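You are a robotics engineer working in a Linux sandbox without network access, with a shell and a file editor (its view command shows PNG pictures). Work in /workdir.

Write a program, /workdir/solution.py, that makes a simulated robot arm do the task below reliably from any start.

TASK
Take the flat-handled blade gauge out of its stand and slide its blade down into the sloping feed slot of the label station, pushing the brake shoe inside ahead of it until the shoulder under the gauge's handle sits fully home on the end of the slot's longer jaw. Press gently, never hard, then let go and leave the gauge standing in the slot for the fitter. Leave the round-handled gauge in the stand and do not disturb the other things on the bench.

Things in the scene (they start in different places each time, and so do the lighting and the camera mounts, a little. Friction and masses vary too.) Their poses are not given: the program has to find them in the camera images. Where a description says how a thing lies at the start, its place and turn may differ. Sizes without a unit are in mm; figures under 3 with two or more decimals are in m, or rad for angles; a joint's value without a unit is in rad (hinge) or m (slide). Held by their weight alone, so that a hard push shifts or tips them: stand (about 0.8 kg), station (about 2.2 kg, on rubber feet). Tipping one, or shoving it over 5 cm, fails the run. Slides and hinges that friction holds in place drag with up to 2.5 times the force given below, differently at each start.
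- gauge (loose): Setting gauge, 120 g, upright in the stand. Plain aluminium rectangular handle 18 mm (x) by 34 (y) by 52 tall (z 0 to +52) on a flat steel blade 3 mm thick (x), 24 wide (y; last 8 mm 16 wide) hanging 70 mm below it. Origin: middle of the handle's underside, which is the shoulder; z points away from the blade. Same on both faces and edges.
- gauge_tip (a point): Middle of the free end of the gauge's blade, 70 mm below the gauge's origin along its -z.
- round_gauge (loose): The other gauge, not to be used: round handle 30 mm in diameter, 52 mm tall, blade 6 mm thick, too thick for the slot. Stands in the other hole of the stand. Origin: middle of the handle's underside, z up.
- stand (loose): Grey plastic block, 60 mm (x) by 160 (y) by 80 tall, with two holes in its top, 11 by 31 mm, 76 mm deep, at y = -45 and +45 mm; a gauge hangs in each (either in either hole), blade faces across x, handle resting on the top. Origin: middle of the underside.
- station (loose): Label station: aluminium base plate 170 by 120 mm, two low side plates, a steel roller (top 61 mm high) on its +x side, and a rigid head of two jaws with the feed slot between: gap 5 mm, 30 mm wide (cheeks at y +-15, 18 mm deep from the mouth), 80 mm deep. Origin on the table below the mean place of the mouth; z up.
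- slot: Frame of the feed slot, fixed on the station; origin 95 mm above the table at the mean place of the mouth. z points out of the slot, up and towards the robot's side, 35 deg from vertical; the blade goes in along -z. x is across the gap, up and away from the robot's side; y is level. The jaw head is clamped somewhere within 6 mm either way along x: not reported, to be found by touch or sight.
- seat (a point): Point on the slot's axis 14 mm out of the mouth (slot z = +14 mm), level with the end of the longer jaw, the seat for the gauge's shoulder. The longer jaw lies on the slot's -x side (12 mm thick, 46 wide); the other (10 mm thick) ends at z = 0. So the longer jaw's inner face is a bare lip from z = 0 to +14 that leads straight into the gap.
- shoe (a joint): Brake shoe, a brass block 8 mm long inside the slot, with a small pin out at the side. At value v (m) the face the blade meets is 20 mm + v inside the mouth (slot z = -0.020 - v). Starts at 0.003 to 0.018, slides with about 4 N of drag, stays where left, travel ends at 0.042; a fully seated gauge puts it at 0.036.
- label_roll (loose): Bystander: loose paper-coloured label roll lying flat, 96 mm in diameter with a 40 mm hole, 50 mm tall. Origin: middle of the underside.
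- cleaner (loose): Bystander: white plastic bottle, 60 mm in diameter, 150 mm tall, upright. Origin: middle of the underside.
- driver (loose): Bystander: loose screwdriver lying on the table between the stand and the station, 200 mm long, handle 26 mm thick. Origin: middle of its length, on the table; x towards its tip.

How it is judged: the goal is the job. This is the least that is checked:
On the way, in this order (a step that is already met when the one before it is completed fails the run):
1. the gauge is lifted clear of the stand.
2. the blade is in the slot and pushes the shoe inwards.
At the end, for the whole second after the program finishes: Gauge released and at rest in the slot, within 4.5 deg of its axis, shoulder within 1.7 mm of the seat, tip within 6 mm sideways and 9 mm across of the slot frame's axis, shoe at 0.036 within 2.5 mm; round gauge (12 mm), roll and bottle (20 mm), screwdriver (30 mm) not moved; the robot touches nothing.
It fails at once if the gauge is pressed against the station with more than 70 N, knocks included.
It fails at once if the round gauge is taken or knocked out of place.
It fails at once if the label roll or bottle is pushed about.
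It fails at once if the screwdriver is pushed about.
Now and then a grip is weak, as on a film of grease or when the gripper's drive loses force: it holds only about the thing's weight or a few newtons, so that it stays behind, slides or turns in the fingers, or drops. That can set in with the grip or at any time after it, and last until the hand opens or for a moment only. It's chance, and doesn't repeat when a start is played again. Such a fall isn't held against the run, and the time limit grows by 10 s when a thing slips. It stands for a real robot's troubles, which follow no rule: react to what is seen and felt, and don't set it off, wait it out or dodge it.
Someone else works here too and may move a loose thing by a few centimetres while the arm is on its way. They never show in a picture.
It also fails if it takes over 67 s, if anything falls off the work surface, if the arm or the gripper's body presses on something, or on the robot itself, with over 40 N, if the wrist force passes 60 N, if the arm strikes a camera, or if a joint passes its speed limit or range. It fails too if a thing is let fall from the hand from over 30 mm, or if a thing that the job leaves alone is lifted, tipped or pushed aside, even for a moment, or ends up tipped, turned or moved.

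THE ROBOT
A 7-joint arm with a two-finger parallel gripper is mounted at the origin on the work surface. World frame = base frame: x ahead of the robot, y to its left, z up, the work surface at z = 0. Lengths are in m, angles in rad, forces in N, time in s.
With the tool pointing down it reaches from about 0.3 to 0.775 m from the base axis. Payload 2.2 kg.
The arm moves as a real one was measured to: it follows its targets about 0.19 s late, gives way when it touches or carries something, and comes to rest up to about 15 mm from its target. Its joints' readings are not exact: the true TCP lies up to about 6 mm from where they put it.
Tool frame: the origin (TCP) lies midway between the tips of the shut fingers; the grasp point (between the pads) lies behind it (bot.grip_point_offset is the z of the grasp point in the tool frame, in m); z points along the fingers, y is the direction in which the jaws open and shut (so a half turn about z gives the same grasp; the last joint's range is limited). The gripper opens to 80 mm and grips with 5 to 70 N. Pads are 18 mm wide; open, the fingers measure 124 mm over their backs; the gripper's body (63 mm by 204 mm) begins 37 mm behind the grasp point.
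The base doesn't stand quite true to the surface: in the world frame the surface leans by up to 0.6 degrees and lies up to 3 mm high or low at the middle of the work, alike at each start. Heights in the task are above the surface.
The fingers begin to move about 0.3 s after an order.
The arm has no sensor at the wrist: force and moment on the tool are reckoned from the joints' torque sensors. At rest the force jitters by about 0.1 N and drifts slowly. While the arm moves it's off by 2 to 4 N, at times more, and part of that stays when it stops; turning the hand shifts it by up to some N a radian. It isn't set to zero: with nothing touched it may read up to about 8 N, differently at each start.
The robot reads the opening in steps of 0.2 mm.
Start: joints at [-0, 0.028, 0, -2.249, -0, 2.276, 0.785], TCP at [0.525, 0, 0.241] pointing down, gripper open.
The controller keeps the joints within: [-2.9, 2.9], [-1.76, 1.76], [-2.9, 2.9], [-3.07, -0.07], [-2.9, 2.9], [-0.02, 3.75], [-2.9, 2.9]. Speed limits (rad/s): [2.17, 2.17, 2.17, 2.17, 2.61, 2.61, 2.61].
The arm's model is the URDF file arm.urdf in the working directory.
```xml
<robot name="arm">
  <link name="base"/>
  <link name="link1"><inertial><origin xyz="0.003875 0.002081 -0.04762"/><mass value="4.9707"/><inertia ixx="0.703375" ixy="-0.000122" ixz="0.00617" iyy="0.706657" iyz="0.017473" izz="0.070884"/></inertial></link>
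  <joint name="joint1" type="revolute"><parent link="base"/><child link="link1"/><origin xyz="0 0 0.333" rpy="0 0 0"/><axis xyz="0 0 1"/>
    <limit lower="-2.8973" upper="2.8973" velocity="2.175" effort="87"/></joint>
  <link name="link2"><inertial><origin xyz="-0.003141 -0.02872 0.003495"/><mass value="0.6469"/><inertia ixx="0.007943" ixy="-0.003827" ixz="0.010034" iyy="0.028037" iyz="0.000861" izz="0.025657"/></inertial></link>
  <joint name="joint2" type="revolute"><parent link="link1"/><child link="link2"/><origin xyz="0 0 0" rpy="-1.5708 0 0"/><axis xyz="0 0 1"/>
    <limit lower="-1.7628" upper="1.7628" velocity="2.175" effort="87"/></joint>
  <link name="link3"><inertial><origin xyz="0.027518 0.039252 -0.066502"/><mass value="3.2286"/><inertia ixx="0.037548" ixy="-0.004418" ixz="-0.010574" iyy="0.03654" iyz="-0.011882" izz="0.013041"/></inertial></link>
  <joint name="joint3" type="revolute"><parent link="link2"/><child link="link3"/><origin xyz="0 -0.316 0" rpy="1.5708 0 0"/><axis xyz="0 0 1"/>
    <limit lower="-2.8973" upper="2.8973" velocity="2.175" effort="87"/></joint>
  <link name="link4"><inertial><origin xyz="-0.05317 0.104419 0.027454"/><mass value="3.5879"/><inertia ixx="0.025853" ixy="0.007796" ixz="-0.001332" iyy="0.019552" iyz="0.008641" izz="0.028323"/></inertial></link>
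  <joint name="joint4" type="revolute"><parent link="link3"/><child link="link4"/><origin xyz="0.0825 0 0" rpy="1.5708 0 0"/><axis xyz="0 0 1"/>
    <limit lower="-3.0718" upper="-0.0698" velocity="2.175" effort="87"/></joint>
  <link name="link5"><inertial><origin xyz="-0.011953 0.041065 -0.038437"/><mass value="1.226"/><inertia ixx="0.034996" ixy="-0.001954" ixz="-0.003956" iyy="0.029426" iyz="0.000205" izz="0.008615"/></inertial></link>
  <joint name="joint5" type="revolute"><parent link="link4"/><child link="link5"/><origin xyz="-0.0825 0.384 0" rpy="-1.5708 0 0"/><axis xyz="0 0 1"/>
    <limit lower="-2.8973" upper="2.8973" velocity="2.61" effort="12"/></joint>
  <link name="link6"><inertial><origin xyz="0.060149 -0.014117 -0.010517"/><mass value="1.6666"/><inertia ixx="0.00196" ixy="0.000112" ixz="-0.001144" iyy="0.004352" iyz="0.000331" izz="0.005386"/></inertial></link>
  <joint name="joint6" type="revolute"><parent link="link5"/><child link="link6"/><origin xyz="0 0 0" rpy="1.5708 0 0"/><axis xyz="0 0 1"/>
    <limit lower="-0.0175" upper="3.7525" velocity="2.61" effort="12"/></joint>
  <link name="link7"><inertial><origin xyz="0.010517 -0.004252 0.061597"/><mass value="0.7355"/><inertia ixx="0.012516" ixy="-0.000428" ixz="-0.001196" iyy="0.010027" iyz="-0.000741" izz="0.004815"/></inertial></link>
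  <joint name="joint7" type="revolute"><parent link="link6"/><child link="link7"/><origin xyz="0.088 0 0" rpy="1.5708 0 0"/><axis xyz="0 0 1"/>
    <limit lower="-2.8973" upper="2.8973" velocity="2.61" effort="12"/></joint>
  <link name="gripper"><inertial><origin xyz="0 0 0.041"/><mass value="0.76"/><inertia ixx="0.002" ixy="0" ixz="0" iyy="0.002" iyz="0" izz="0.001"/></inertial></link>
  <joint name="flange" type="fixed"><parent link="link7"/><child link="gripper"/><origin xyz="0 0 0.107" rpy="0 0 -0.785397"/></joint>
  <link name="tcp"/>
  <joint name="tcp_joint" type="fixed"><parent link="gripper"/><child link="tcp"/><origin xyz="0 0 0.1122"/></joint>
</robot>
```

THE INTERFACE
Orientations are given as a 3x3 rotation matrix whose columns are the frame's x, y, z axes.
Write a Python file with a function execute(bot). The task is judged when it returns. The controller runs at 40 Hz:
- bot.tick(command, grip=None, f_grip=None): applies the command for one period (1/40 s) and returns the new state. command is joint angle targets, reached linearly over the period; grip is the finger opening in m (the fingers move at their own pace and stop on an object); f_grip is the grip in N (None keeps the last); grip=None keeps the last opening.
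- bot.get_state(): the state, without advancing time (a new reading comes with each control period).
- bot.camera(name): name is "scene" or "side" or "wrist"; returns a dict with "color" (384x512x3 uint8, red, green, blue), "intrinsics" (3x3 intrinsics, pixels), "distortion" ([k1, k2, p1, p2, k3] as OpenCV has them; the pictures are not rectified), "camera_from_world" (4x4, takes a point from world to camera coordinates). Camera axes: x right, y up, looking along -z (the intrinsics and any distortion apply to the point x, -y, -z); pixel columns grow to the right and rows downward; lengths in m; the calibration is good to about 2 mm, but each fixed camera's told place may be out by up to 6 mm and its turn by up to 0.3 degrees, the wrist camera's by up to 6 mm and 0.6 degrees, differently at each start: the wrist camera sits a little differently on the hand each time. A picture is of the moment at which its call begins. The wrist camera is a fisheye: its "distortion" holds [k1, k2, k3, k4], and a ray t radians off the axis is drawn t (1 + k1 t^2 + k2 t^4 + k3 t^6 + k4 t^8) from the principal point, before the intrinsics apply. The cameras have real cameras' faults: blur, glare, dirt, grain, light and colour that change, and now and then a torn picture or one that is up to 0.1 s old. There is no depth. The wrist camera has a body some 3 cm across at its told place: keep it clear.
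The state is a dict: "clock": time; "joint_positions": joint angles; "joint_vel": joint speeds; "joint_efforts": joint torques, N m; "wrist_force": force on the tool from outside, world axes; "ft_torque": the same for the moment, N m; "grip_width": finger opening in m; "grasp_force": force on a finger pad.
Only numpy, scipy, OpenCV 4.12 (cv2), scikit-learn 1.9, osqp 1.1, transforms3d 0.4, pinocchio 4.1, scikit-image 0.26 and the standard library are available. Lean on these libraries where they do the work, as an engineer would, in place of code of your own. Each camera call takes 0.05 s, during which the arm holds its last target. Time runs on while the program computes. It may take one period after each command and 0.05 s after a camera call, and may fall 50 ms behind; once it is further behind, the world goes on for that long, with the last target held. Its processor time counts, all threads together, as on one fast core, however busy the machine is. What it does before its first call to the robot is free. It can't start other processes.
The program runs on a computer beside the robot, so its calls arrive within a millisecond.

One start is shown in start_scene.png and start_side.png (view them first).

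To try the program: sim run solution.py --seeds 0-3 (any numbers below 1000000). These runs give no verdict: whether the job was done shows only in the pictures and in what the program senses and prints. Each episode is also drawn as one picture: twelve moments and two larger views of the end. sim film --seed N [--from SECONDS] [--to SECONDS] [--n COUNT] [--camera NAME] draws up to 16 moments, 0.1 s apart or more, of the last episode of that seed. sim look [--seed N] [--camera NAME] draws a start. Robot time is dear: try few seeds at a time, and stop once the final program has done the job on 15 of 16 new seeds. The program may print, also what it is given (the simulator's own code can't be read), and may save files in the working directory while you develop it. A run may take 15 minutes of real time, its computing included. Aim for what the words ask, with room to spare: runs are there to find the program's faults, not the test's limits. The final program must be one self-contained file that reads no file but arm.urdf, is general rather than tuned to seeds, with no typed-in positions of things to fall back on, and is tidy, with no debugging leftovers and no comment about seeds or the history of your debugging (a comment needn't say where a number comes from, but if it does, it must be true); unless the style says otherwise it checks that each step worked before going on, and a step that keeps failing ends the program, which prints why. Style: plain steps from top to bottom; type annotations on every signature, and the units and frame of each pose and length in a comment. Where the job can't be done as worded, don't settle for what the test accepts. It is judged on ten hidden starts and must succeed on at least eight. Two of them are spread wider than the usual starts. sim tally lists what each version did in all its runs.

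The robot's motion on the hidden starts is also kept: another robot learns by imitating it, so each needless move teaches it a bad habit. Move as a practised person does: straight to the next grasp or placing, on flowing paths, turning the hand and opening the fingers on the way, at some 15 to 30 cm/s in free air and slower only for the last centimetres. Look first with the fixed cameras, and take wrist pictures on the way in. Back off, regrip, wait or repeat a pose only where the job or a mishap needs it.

```bash
cd /workdir; ls -la; sim --help; nproc; python3 -V
```

View /workdir/start_scene.png

View /workdir/start_side.png

```text
total 488
drwxr-xr-x  3 agent agent   4096 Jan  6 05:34 .
drwxr-xr-x 23 root  root    4096 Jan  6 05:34 ..
-rw-r--r--  1 agent agent   3571 Jan  1  1970 arm.urdf
drwxr-xr-x  2 agent agent   4096 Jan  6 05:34 pics
-rw-r--r--  1 agent agent 258449 Jan  1  1970 start_scene.png
-rw-r--r--  1 agent agent 218315 Jan  1  1970 start_side.png
usage: sim [-h] {run,look,film,tally} ...

positional arguments:
  {run,look,film,tally}

options:
  -h, --help            show this help message and exit
4
Python 3.13.15
```

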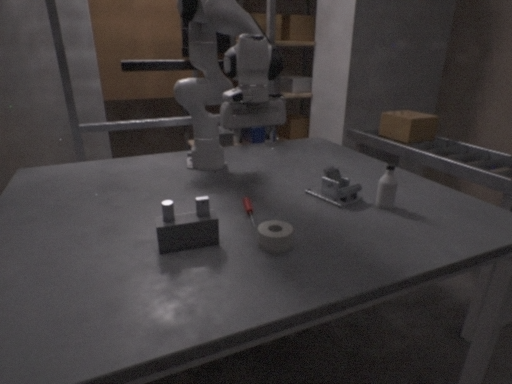

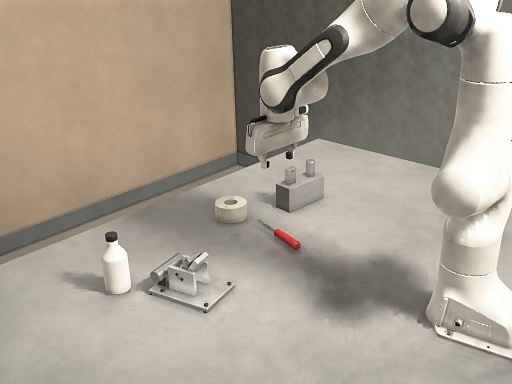

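```bash
cd /workdir; for c in run look film tally; do sim $c --help; done; ls pics; sim look --seed 1 --camera wrist; sim look --seed 1; python3 -c "import matplotlib" ; python3 -c "import mujoco"; pip list 2>/dev/null
```

```text
usage: sim run [-h] [--seeds SEEDS] [--film] program

positional arguments:
  program

options:
  -h, --help     show this help message and exit
  --seeds SEEDS
  --film
usage: sim look [-h] [--seed SEED] [--camera CAMERA]

options:
  -h, --help       show this help message and exit
  --seed SEED
  --camera CAMERA
usage: sim film [-h] [--seed SEED] [--from START] [--to STOP] [--n N]
                [--camera CAMERA]

options:
  -h, --help       show this help message and exit
  --seed SEED
  --from START
  --to STOP
  --n N
  --camera CAMERA
usage: sim tally [-h] [program]

positional arguments:
  program

options:
  -h, --help  show this help message and exit
picture: /workdir/pics/look_1.png
picture: /workdir/pics/look_2.png
Traceback (most recent call last):
  File "<string>", line 1, in <module>
    import matplotlib
ModuleNotFoundError: No module named 'matplotlib'
```

View /workdir/pics/look_1.png

View /workdir/pics/look_2.png

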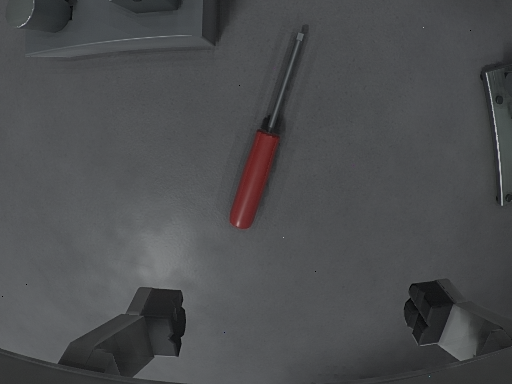

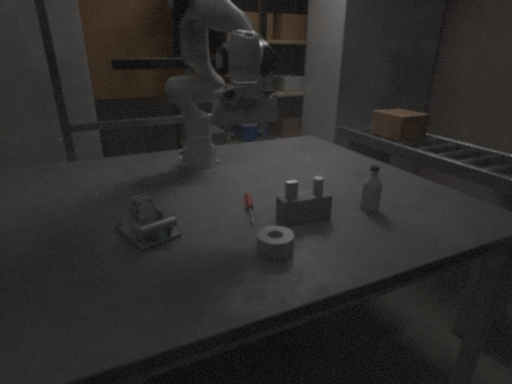

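```bash
cd /workdir; mkdir -p dev data; cat > dev/snap.py <<'E'
import pickle, os, numpy as np, time
def execute(bot):
    s=bot.get_state()
    d={'state':s,'cams':[]}
    for k in range(2):
      for n in ('scene','side','wrist'):
        d['cams'].append((n,bot.camera(n)))
    n=len([f for f in os.listdir('data') if f.startswith('snap')])
    pickle.dump(d,open(f'data/snap{n}_{time.time_ns()%100000}.pkl','wb'))
    np.set_printoptions(precision=4,suppress=True)
    print(n,s,bot.grip_point_offset,[a for a in dir(bot) if a[0]!='_'])
    for n,c in d['cams'][:3]:
        print(n,c['intrinsics'].ravel(),c['distortion'],np.linalg.inv(c['camera_from_world']),c.keys())
E
time sim run dev/snap.py --seeds 0-1; ls data pics
```

```text
seed 0: ran (1.6 s)
  peaks (forces smoothed over 0.04 s; joint_speed as a share of its limit): {'wrist_N': 0.03, 'joint_speed': 0.0}
  printed:
    1 {'clock': 0.0, 'joint_positions': array([-0.0001,  0.0293,  0.0001, -2.2497, -0.    ,  2.2762,  0.7854]), 'joint_vel': array([-0.004 , -0.0017, -0.0033, -0.0003,  0.0018,  0.0061,  0.0006]), 'joint_efforts': array([ -1.6866, -31.7817,  -1.651 ,  22.1777,   0.1517,   2.1873,
             0.0065]), 'wrist_force': array([ 2.4522,  2.9285, -4.7914]), 'ft_torque': array([ 0.2596, -0.3531, -0.0854]), 'grasp_force': 0.0, 'grip_width': 0.080442} -0.0088 ['IKError', 'camera', 'get_state', 'grip_point_offset', 'tick']
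    scene [343.84   0.   256.3    0.   343.68 191.82   0.     0.     1.  ] [-0.028   0.0185  0.      0.      0.    ] [[ 0.3977 -0.3806  0.8348  1.4648]
     [ 0.9174  0.1522 -0.3676 -0.3824]
     [ 0.0128  0.9121  0.4098  0.5182]
     [ 0.      0.      0.      1.    ]] dict_keys(['color', 'intrinsics', 'distortion', 'camera_from_world'])
    side [565.84   0.   263.1    0.   565.84 198.62   0.     0.     1.  ] [0.0956 0.     0.     0.     0.    ] [[-0.7245  0.295  -0.6229 -0.3826]
     [-0.6892 -0.2992  0.6599  1.0289]
     [ 0.0083  0.9074  0.4201  0.7429]
     [ 0.      0.      0.      1.    ]] dict_keys(['color', 'intrinsics', 'distortion', 'camera_from_world'])
    wrist [335.44   0.   255.5    0.   335.2  191.5    0.     0.     1.  ] [-0.012  0.     0.     0.   ] [[ 0.0001  0.9437  0.3308  0.5944]
     [-1.      0.      0.0001  0.0186]
     [ 0.0001 -0.3308  0.9437  0.3313]
     [ 0.      0.      0.      1.    ]] dict_keys(['color', 'intrinsics', 'distortion', 'camera_from_world'])
seed 1: ran (1.6 s)
  peaks (forces smoothed over 0.04 s; joint_speed as a share of its limit): {'wrist_N': 0.03, 'joint_speed': 0.0}
  printed:
    0 {'clock': 0.0, 'joint_positions': array([-0.0001,  0.0293,  0.0001, -2.2497,  0.    ,  2.2762,  0.7854]), 'joint_vel': array([-0.0034, -0.0003,  0.0041,  0.0031,  0.0023,  0.0032,  0.0018]), 'joint_efforts': array([  2.2261, -30.3326,   2.2681,  21.8503,   0.4265,   2.6019,
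            -0.2372]), 'wrist_force': array([-0.057 , -4.0643, -1.2699]), 'ft_torque': array([-0.0687,  0.088 , -0.3179]), 'grasp_force': 0.0, 'grip_width': 0.080442} -0.0088 ['IKError', 'camera', 'get_state', 'grip_point_offset', 'tick']
    scene [343.84   0.   256.3    0.   343.68 191.82   0.     0.     1.  ] [-0.028   0.0185  0.      0.      0.    ] [[ 0.4201 -0.3506  0.837   1.4681]
     [ 0.9073  0.1467 -0.394  -0.4058]
     [ 0.0154  0.925   0.3797  0.4812]
     [ 0.      0.      0.      1.    ]] dict_keys(['color', 'intrinsics', 'distortion', 'camera_from_world'])
    side [565.84   0.   263.1    0.   565.84 198.62   0.     0.     1.  ] [0.0956 0.     0.     0.     0.    ] [[-0.7376  0.2686 -0.6195 -0.3835]
     [-0.6747 -0.3301  0.6602  1.0435]
     [-0.0272  0.9049  0.4247  0.7585]
     [ 0.      0.      0.      1.    ]] dict_keys(['color', 'intrinsics', 'distortion', 'camera_from_world'])
    wrist [335.44   0.   255.5    0.   335.2  191.5    0.     0.     1.  ] [-0.012  0.     0.     0.   ] [[ 0.0001  0.9437  0.3308  0.5944]
     [-1.      0.      0.0001  0.0186]
     [ 0.0001 -0.3308  0.9437  0.3313]
     [ 0.      0.      0.      1.    ]] dict_keys(['color', 'intrinsics', 'distortion', 'camera_from_world'])
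2 run
data:
snap0_66652.pkl
snap1_12225.pkl

pics:
look_1.png
look_2.png

real	0m5.173s
user	0m0.033s
sys	0m0.008s
```

```bash
cd /workdir; sim run dev/snap.py --seeds 2-15 | grep -c ran; cat > dev/mont.py <<'E'
import pickle,glob,cv2,numpy as np
fs=sorted(glob.glob('data/snap*'))
for ci,name in enumerate(('scene','side','wrist')):
    ims=[]
    for i,f in enumerate(fs):
        im=pickle.load(open(f,'rb'))['cams'][ci][1]['color'][...,::-1].copy()
        if ci==0: im=np.clip(im*(110/np.median(im[200:300,100:400])),0,255).astype('u1')
        cv2.putText(im,str(i),(5,20),0,.7,(0,255,0),2); ims.append(im)
    cv2.imwrite(f'pics/m_{name}.png',np.vstack([np.hstack(ims[i:i+4]) for i in range(0,16,4)]))
E
python3 dev/mont.py; ls data
```

View /workdir/pics/m_side.png

View /workdir/pics/m_scene.png

View /workdir/pics/m_wrist.png

```text
14
snap0_66652.pkl
snap10_9780.pkl
snap11_88323.pkl
snap12_33497.pkl
snap13_72711.pkl
snap14_3878.pkl
snap15_6383.pkl
snap1_12225.pkl
snap2_87826.pkl
snap3_38407.pkl
snap4_71276.pkl
snap5_64140.pkl
snap6_8726.pkl
snap7_47081.pkl
snap8_93929.pkl
snap9_55175.pkl
```

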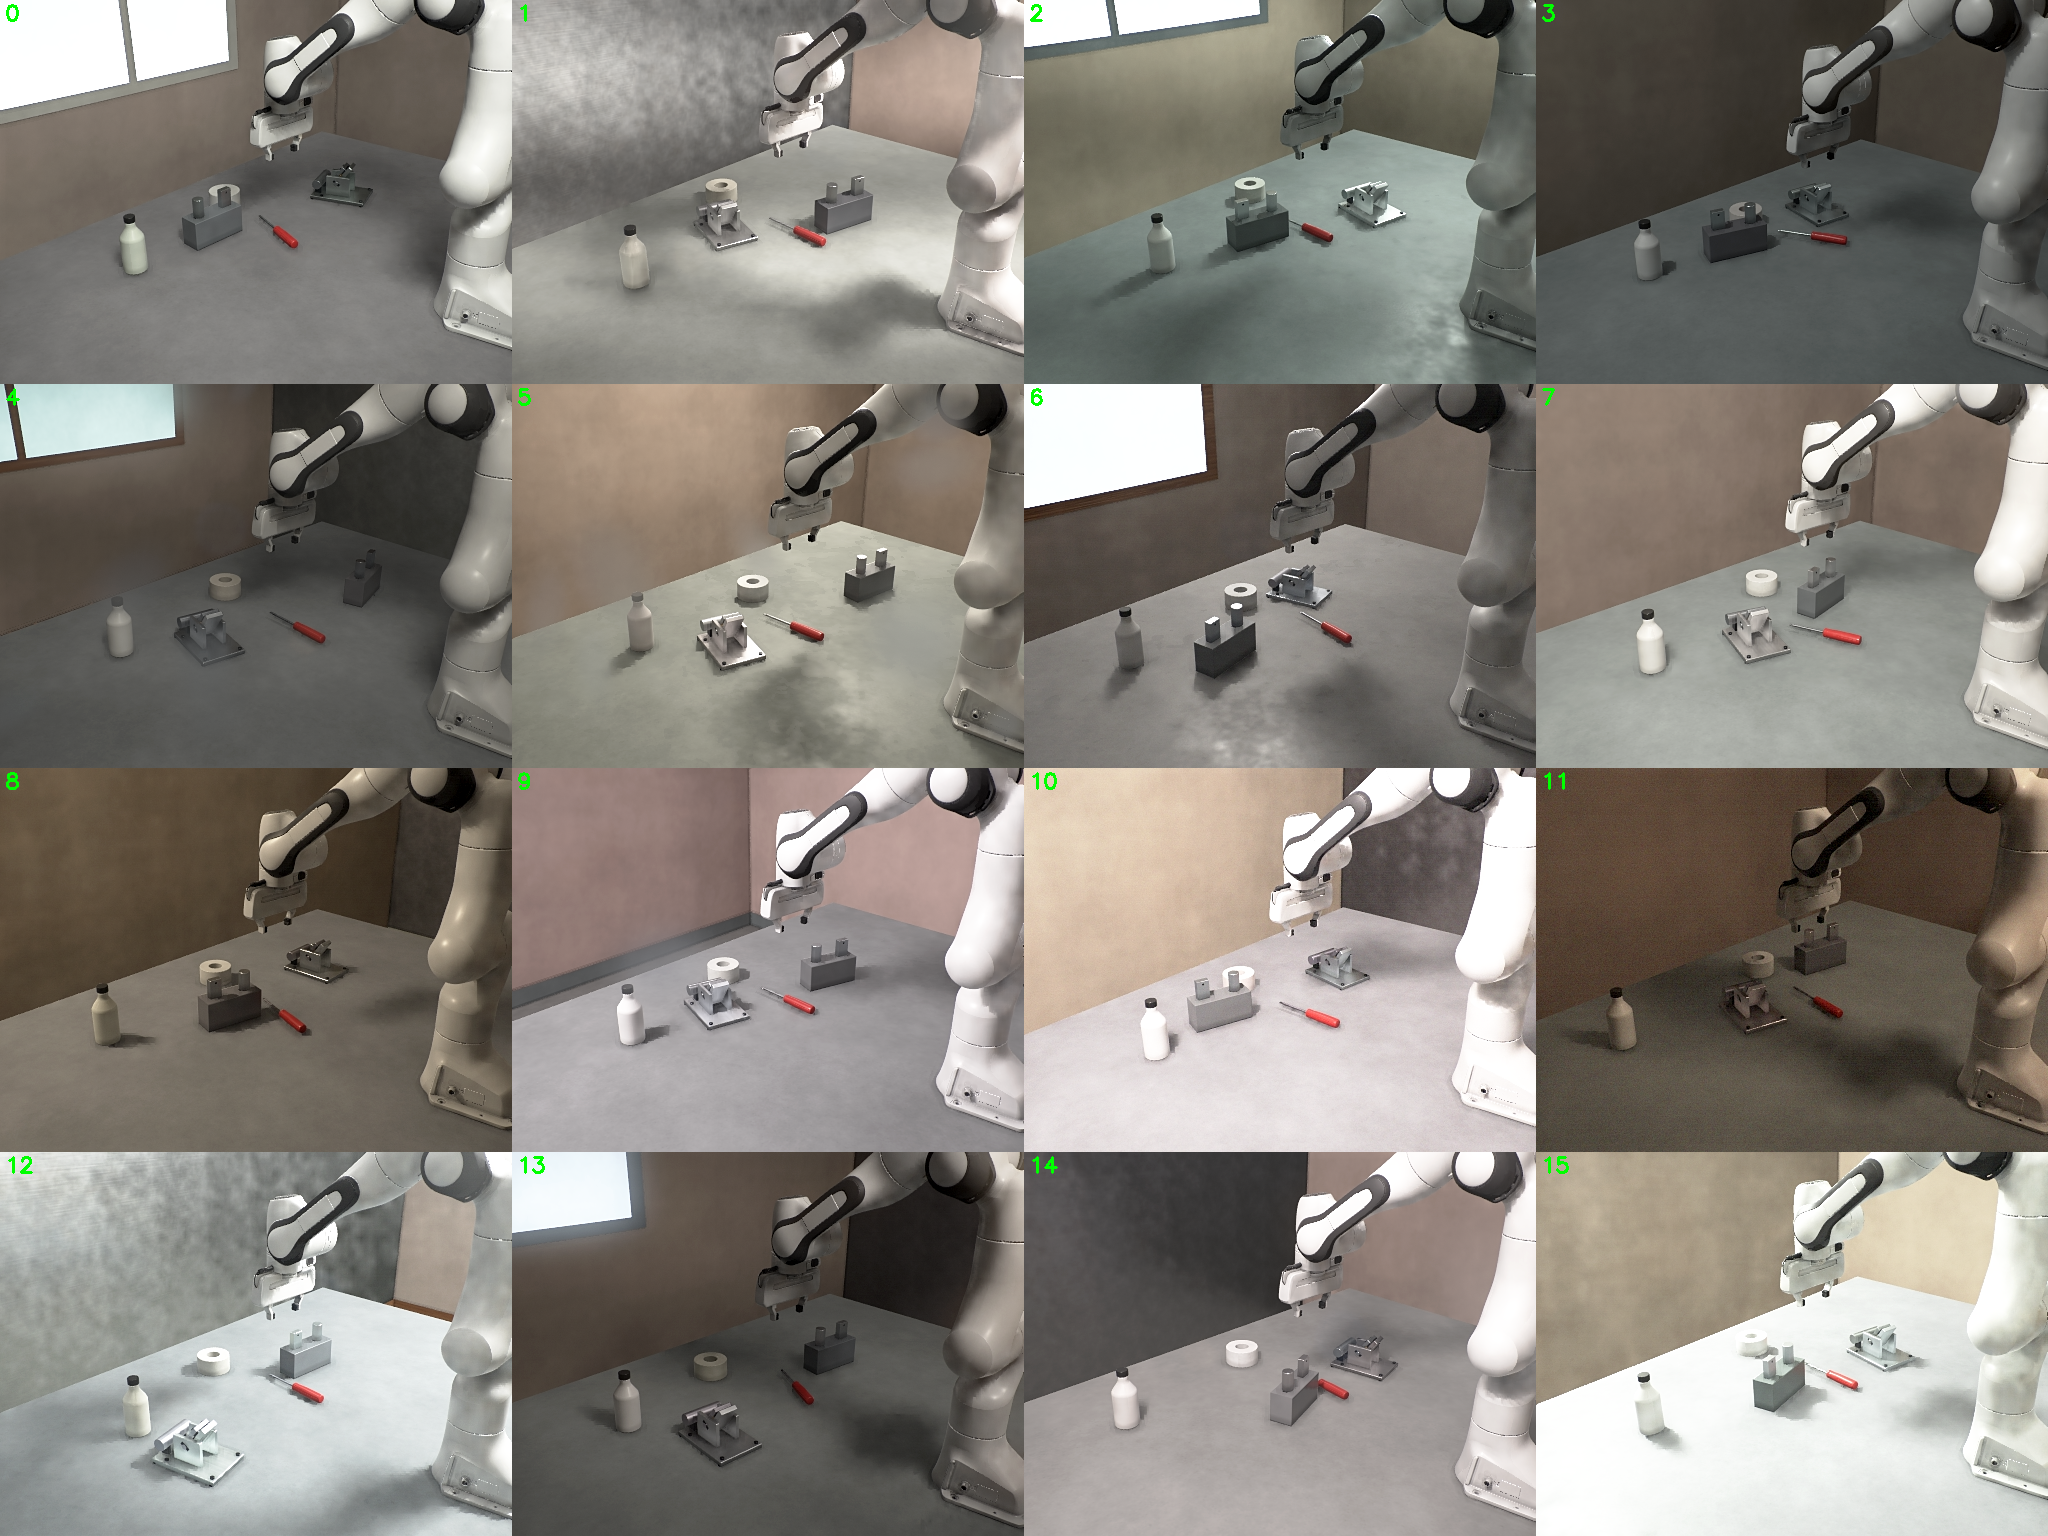

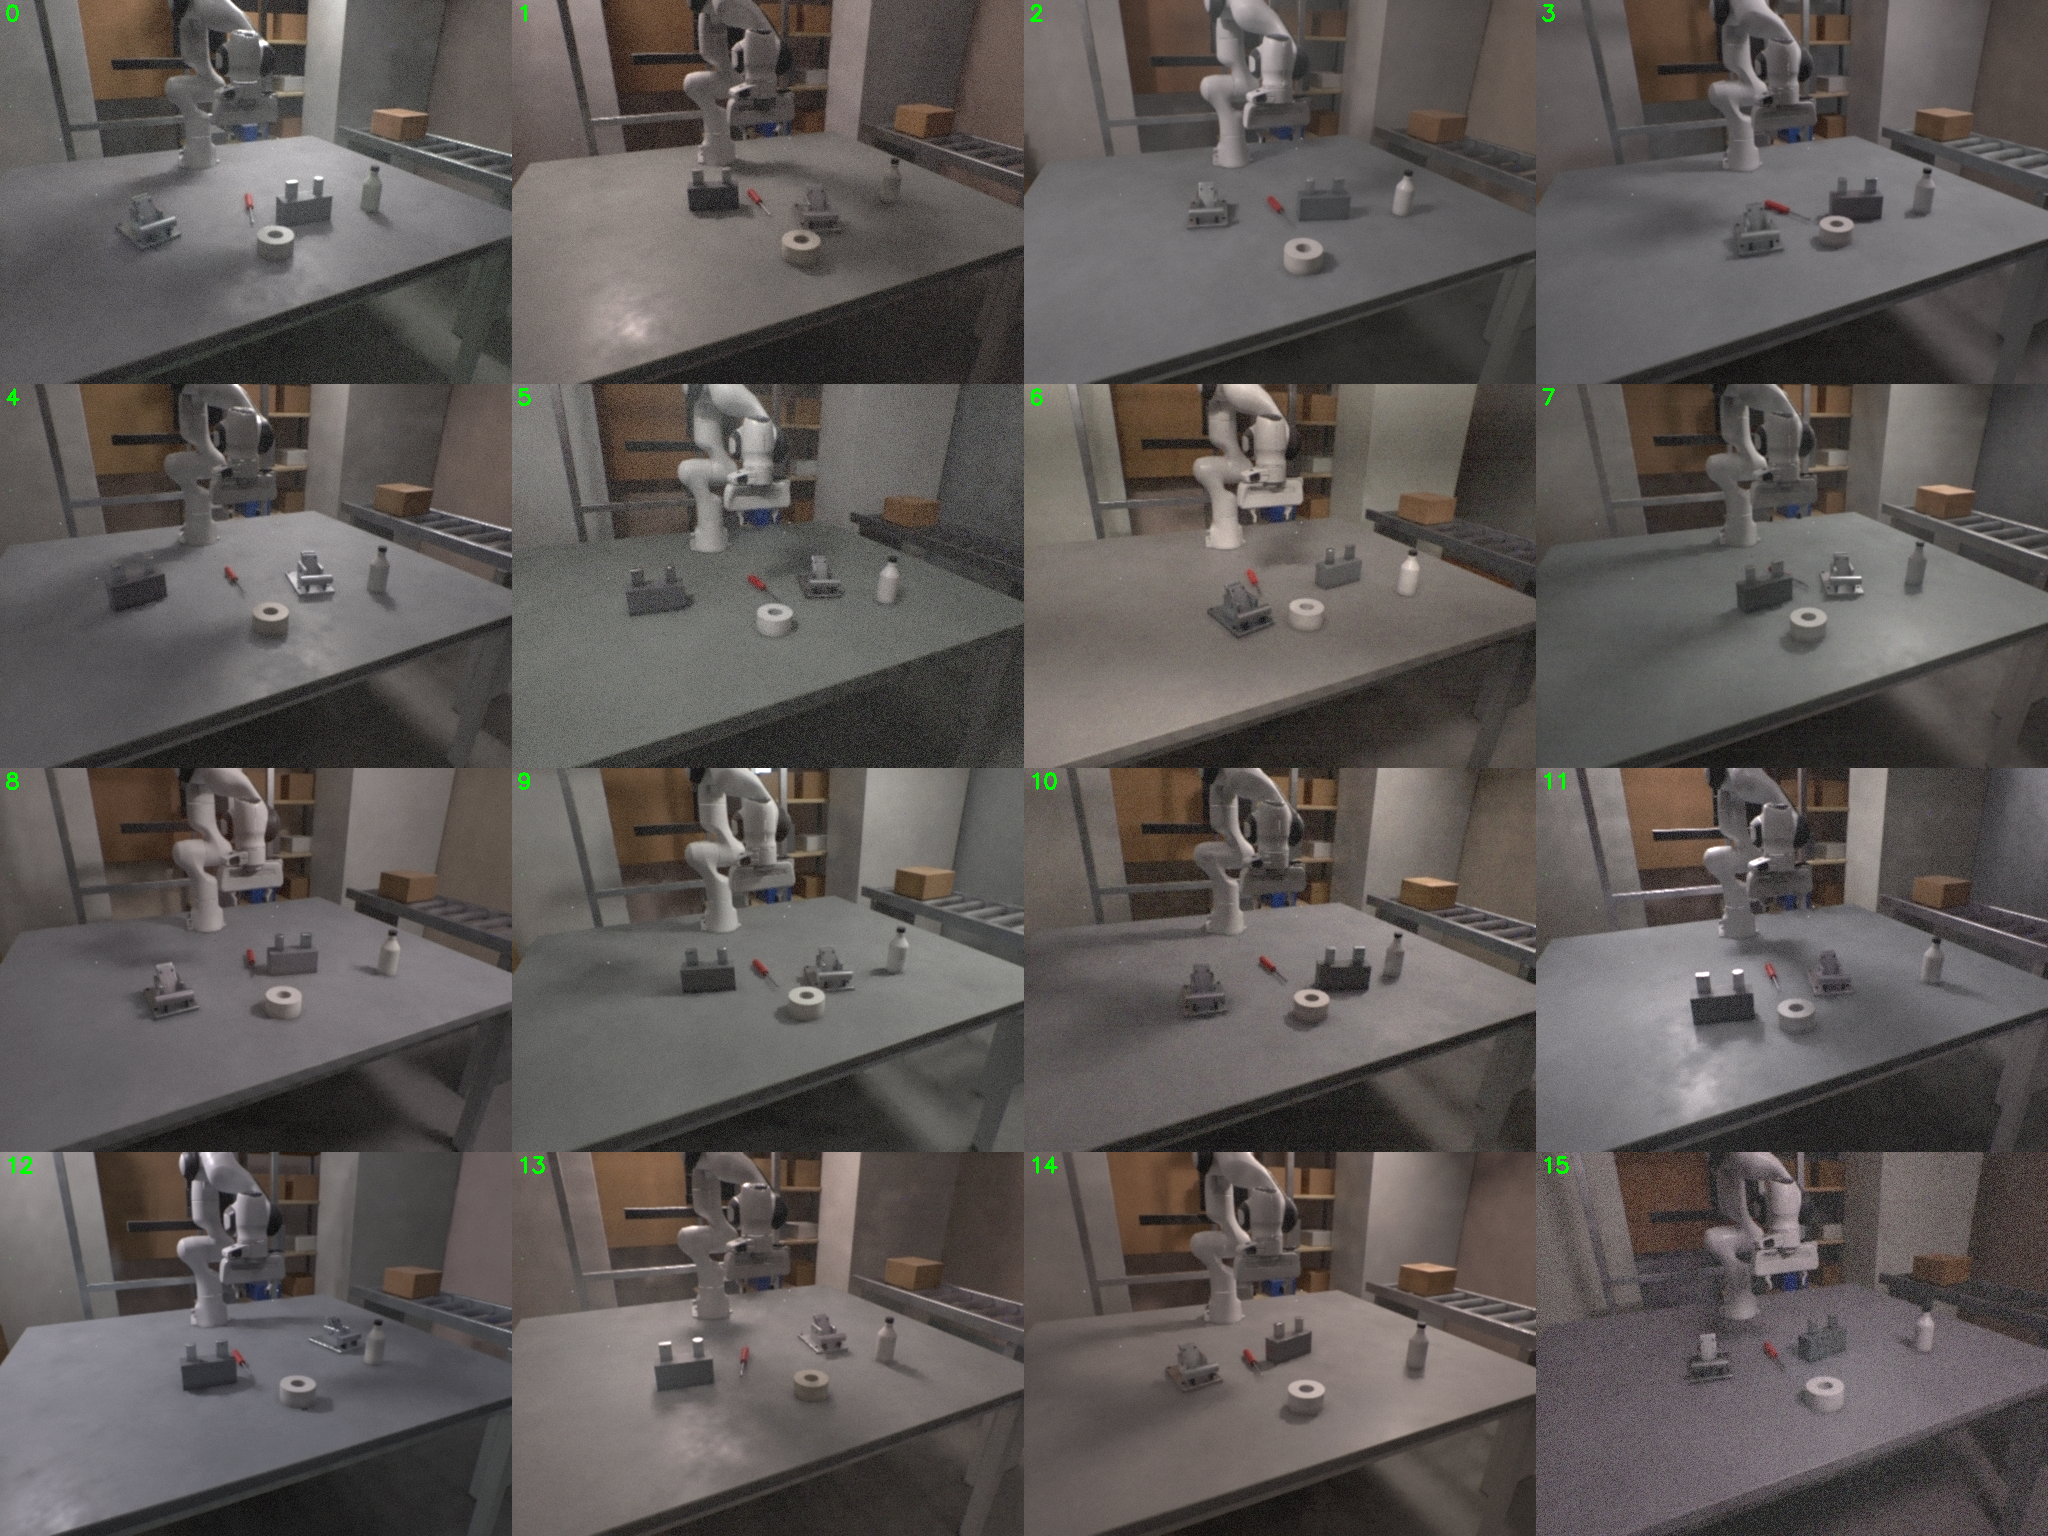

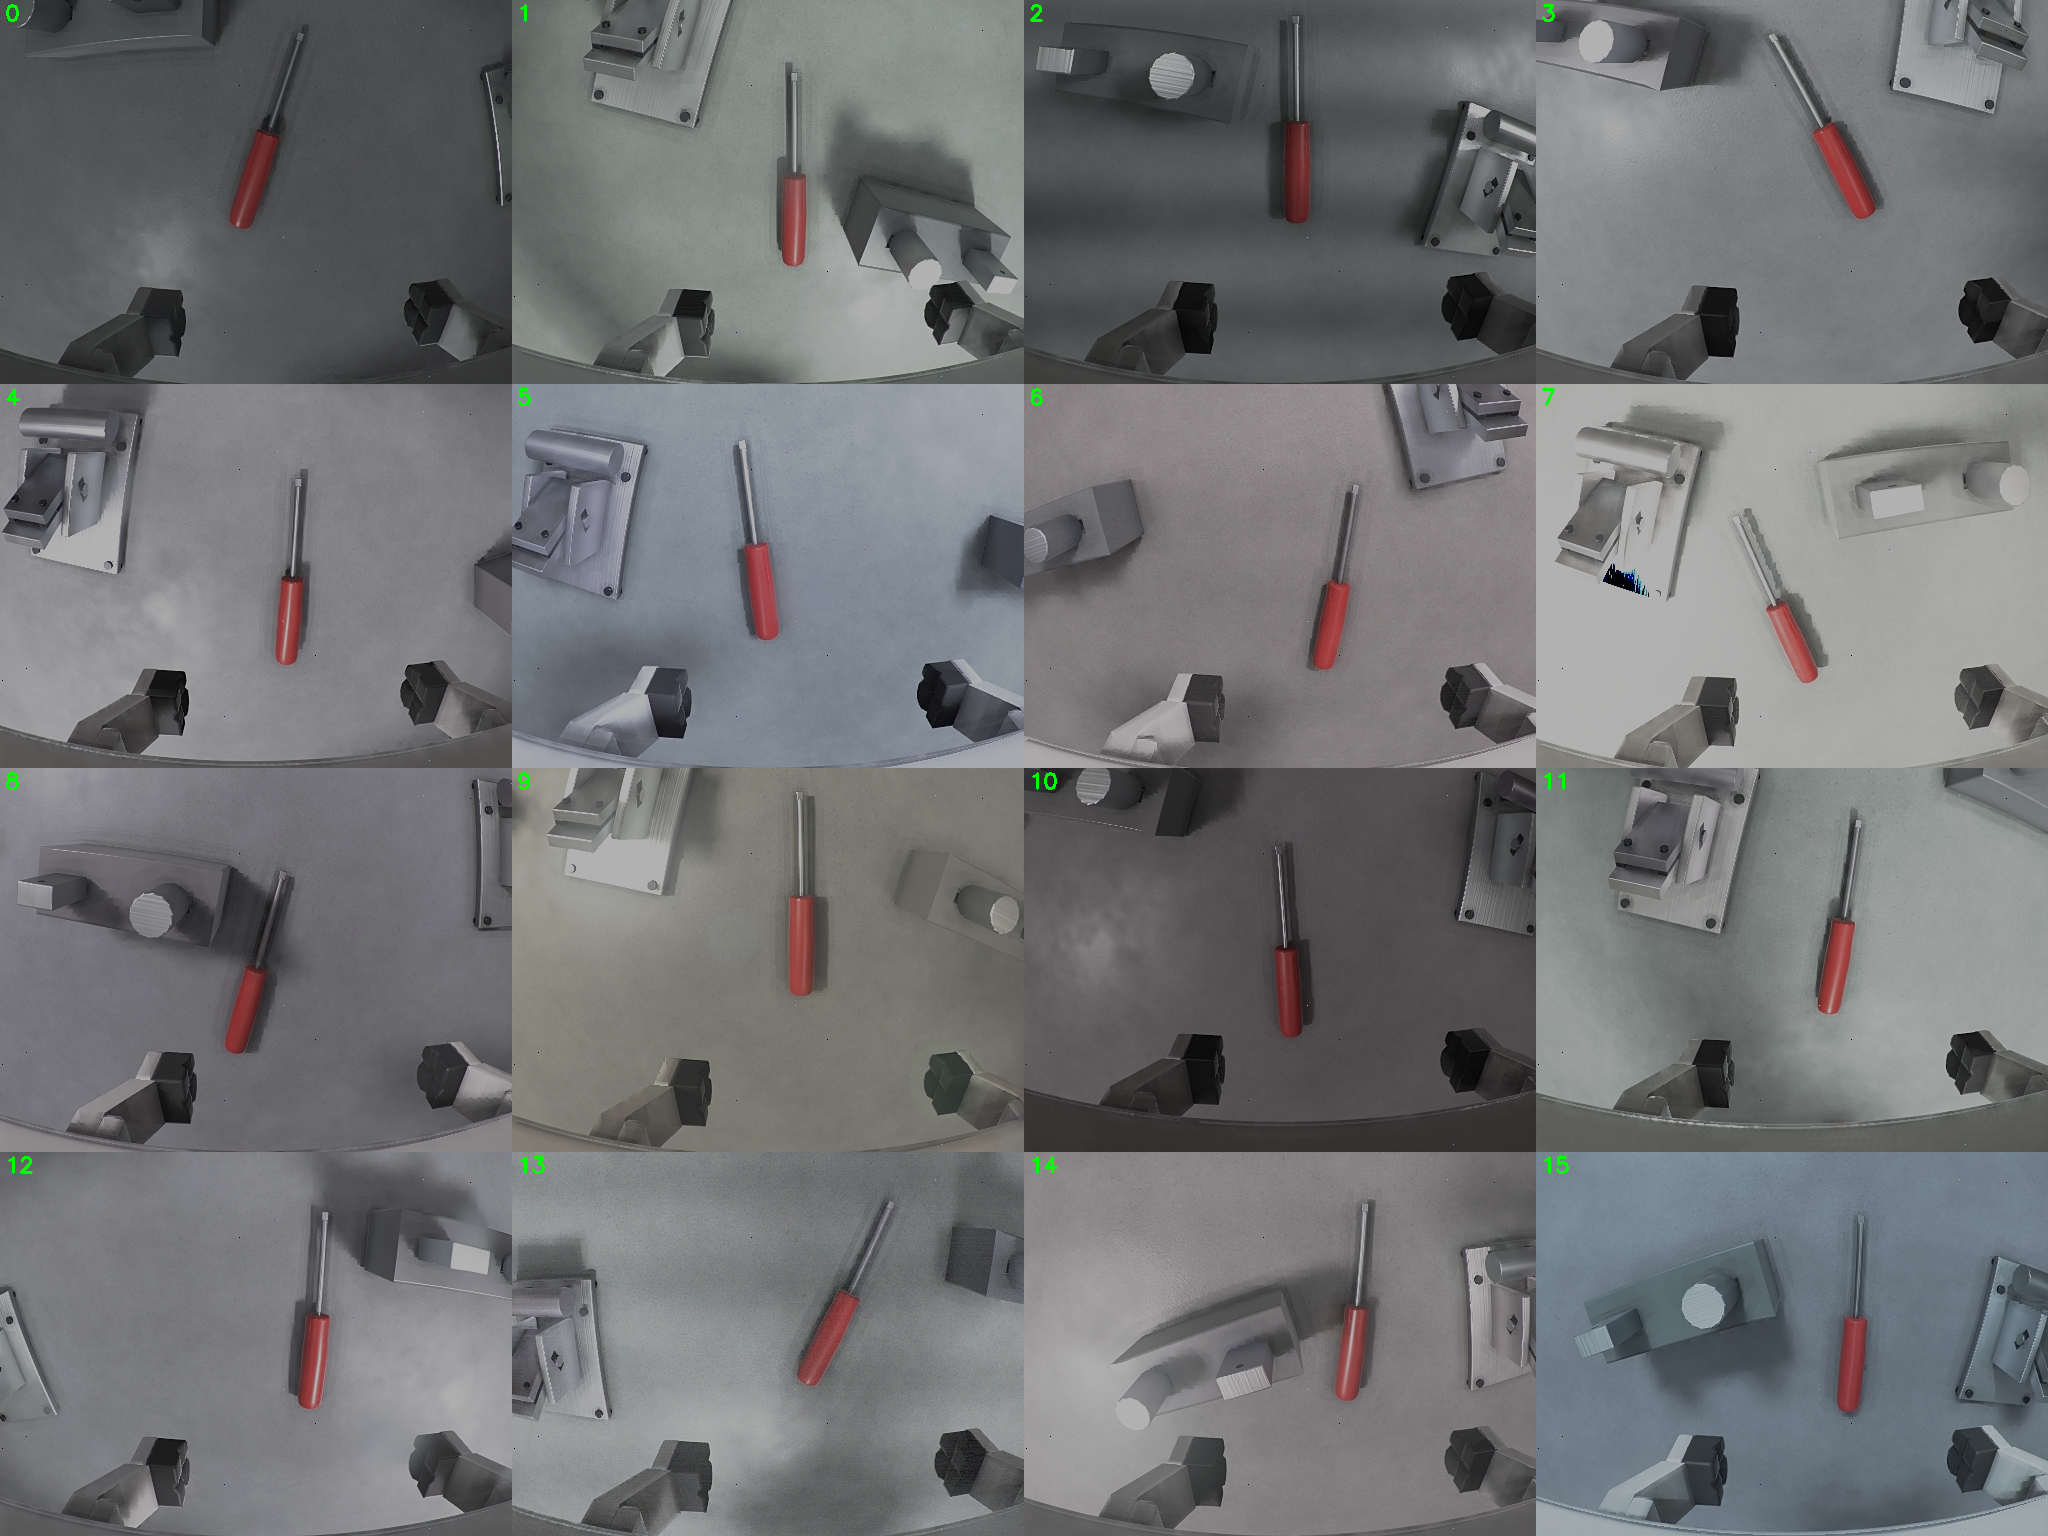

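```bash
cd /workdir; cat > dev/base.py <<'E'
import numpy as np, pinocchio as pin, cv2, pickle
from scipy.spatial.transform import Rotation as Rot
M=pin.buildModelFromUrdf('arm.urdf'); D=M.createData(); F=M.getFrameId('tcp')
Q0=np.array([0,.028,0,-2.249,0,2.276,.785])
def fk(q):
    pin.framesForwardKinematics(M,D,np.asarray(q)); return D.oMf[F].homogeneous.copy()
def ik(T,q):
    q=q.copy()
    for i in range(30):
        C=fk(q); e=np.r_[T[:3,3]-C[:3,3],pin.log3(T[:3,:3]@C[:3,:3].T)]
        J=pin.computeFrameJacobian(M,D,q,F,pin.LOCAL_WORLD_ALIGNED)
        Ji=J.T@np.linalg.inv(J@J.T+1e-4*np.eye(6))
        q+=Ji@e+ (0.1*(np.eye(7)-Ji@J)@(Q0-q) if i<20 else 0)
    return q
def ray(c,u,v):
    K=c['intrinsics'];d=np.array(c['distortion'],float);p=np.array([[[u,v]]],float)
    n=(cv2.fisheye.undistortPoints(p,K,d) if len(d)==4 else cv2.undistortPoints(p,K,d)).ravel()
    T=np.linalg.inv(c['camera_from_world']); r=T[:3,:3]@np.array([n[0],-n[1],-1]); return T[:3,3],r/np.linalg.norm(r)
def onz(c,u,v,z):
    o,r=ray(c,u,v); return o+r*(z-o[2])/r[2]
E
python3 - <<'E'
import sys;sys.path.insert(0,'dev')
from base import *
d=pickle.load(open('data/snap1_12225.pkl','rb'))
c=d['cams'][2][1]
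print(onz(c,52,162,.095),onz(c,168,68,.01),onz(c,132,215,.01),onz(c,362,118,.132),onz(c,476,102,.132))
print(np.linalg.inv(fk(d['state']['joint_positions']))@np.linalg.inv(c['camera_from_world']), fk(Q0))
E
```

```text
[0.53759284 0.18788544 0.095     ] [0.60744496 0.10255539 0.01      ] [0.4544802  0.15387564 0.01      ] [ 0.57242038 -0.04681371  0.132     ] [ 0.59001771 -0.13350589  0.132     ]
[[ 7.64406952e-05  9.44654960e-01  3.28065542e-01  6.97105999e-02]
 [ 9.99999987e-01 -2.64808868e-05 -1.56753412e-04 -1.86290188e-02]
 [-1.39390422e-04  3.28065550e-01 -9.44654950e-01 -9.16150372e-02]
 [ 0.00000000e+00  0.00000000e+00  0.00000000e+00  1.00000000e+00]] [[ 9.99999421e-01  3.96790445e-04 -9.99999832e-04  5.24792741e-01]
 [ 3.96797987e-04 -9.99999921e-01  7.34373444e-06  3.35691620e-06]
 [-9.99996839e-04 -7.74052811e-06 -9.99999500e-01  2.40850268e-01]
 [ 0.00000000e+00  0.00000000e+00  0.00000000e+00  1.00000000e+00]]
```

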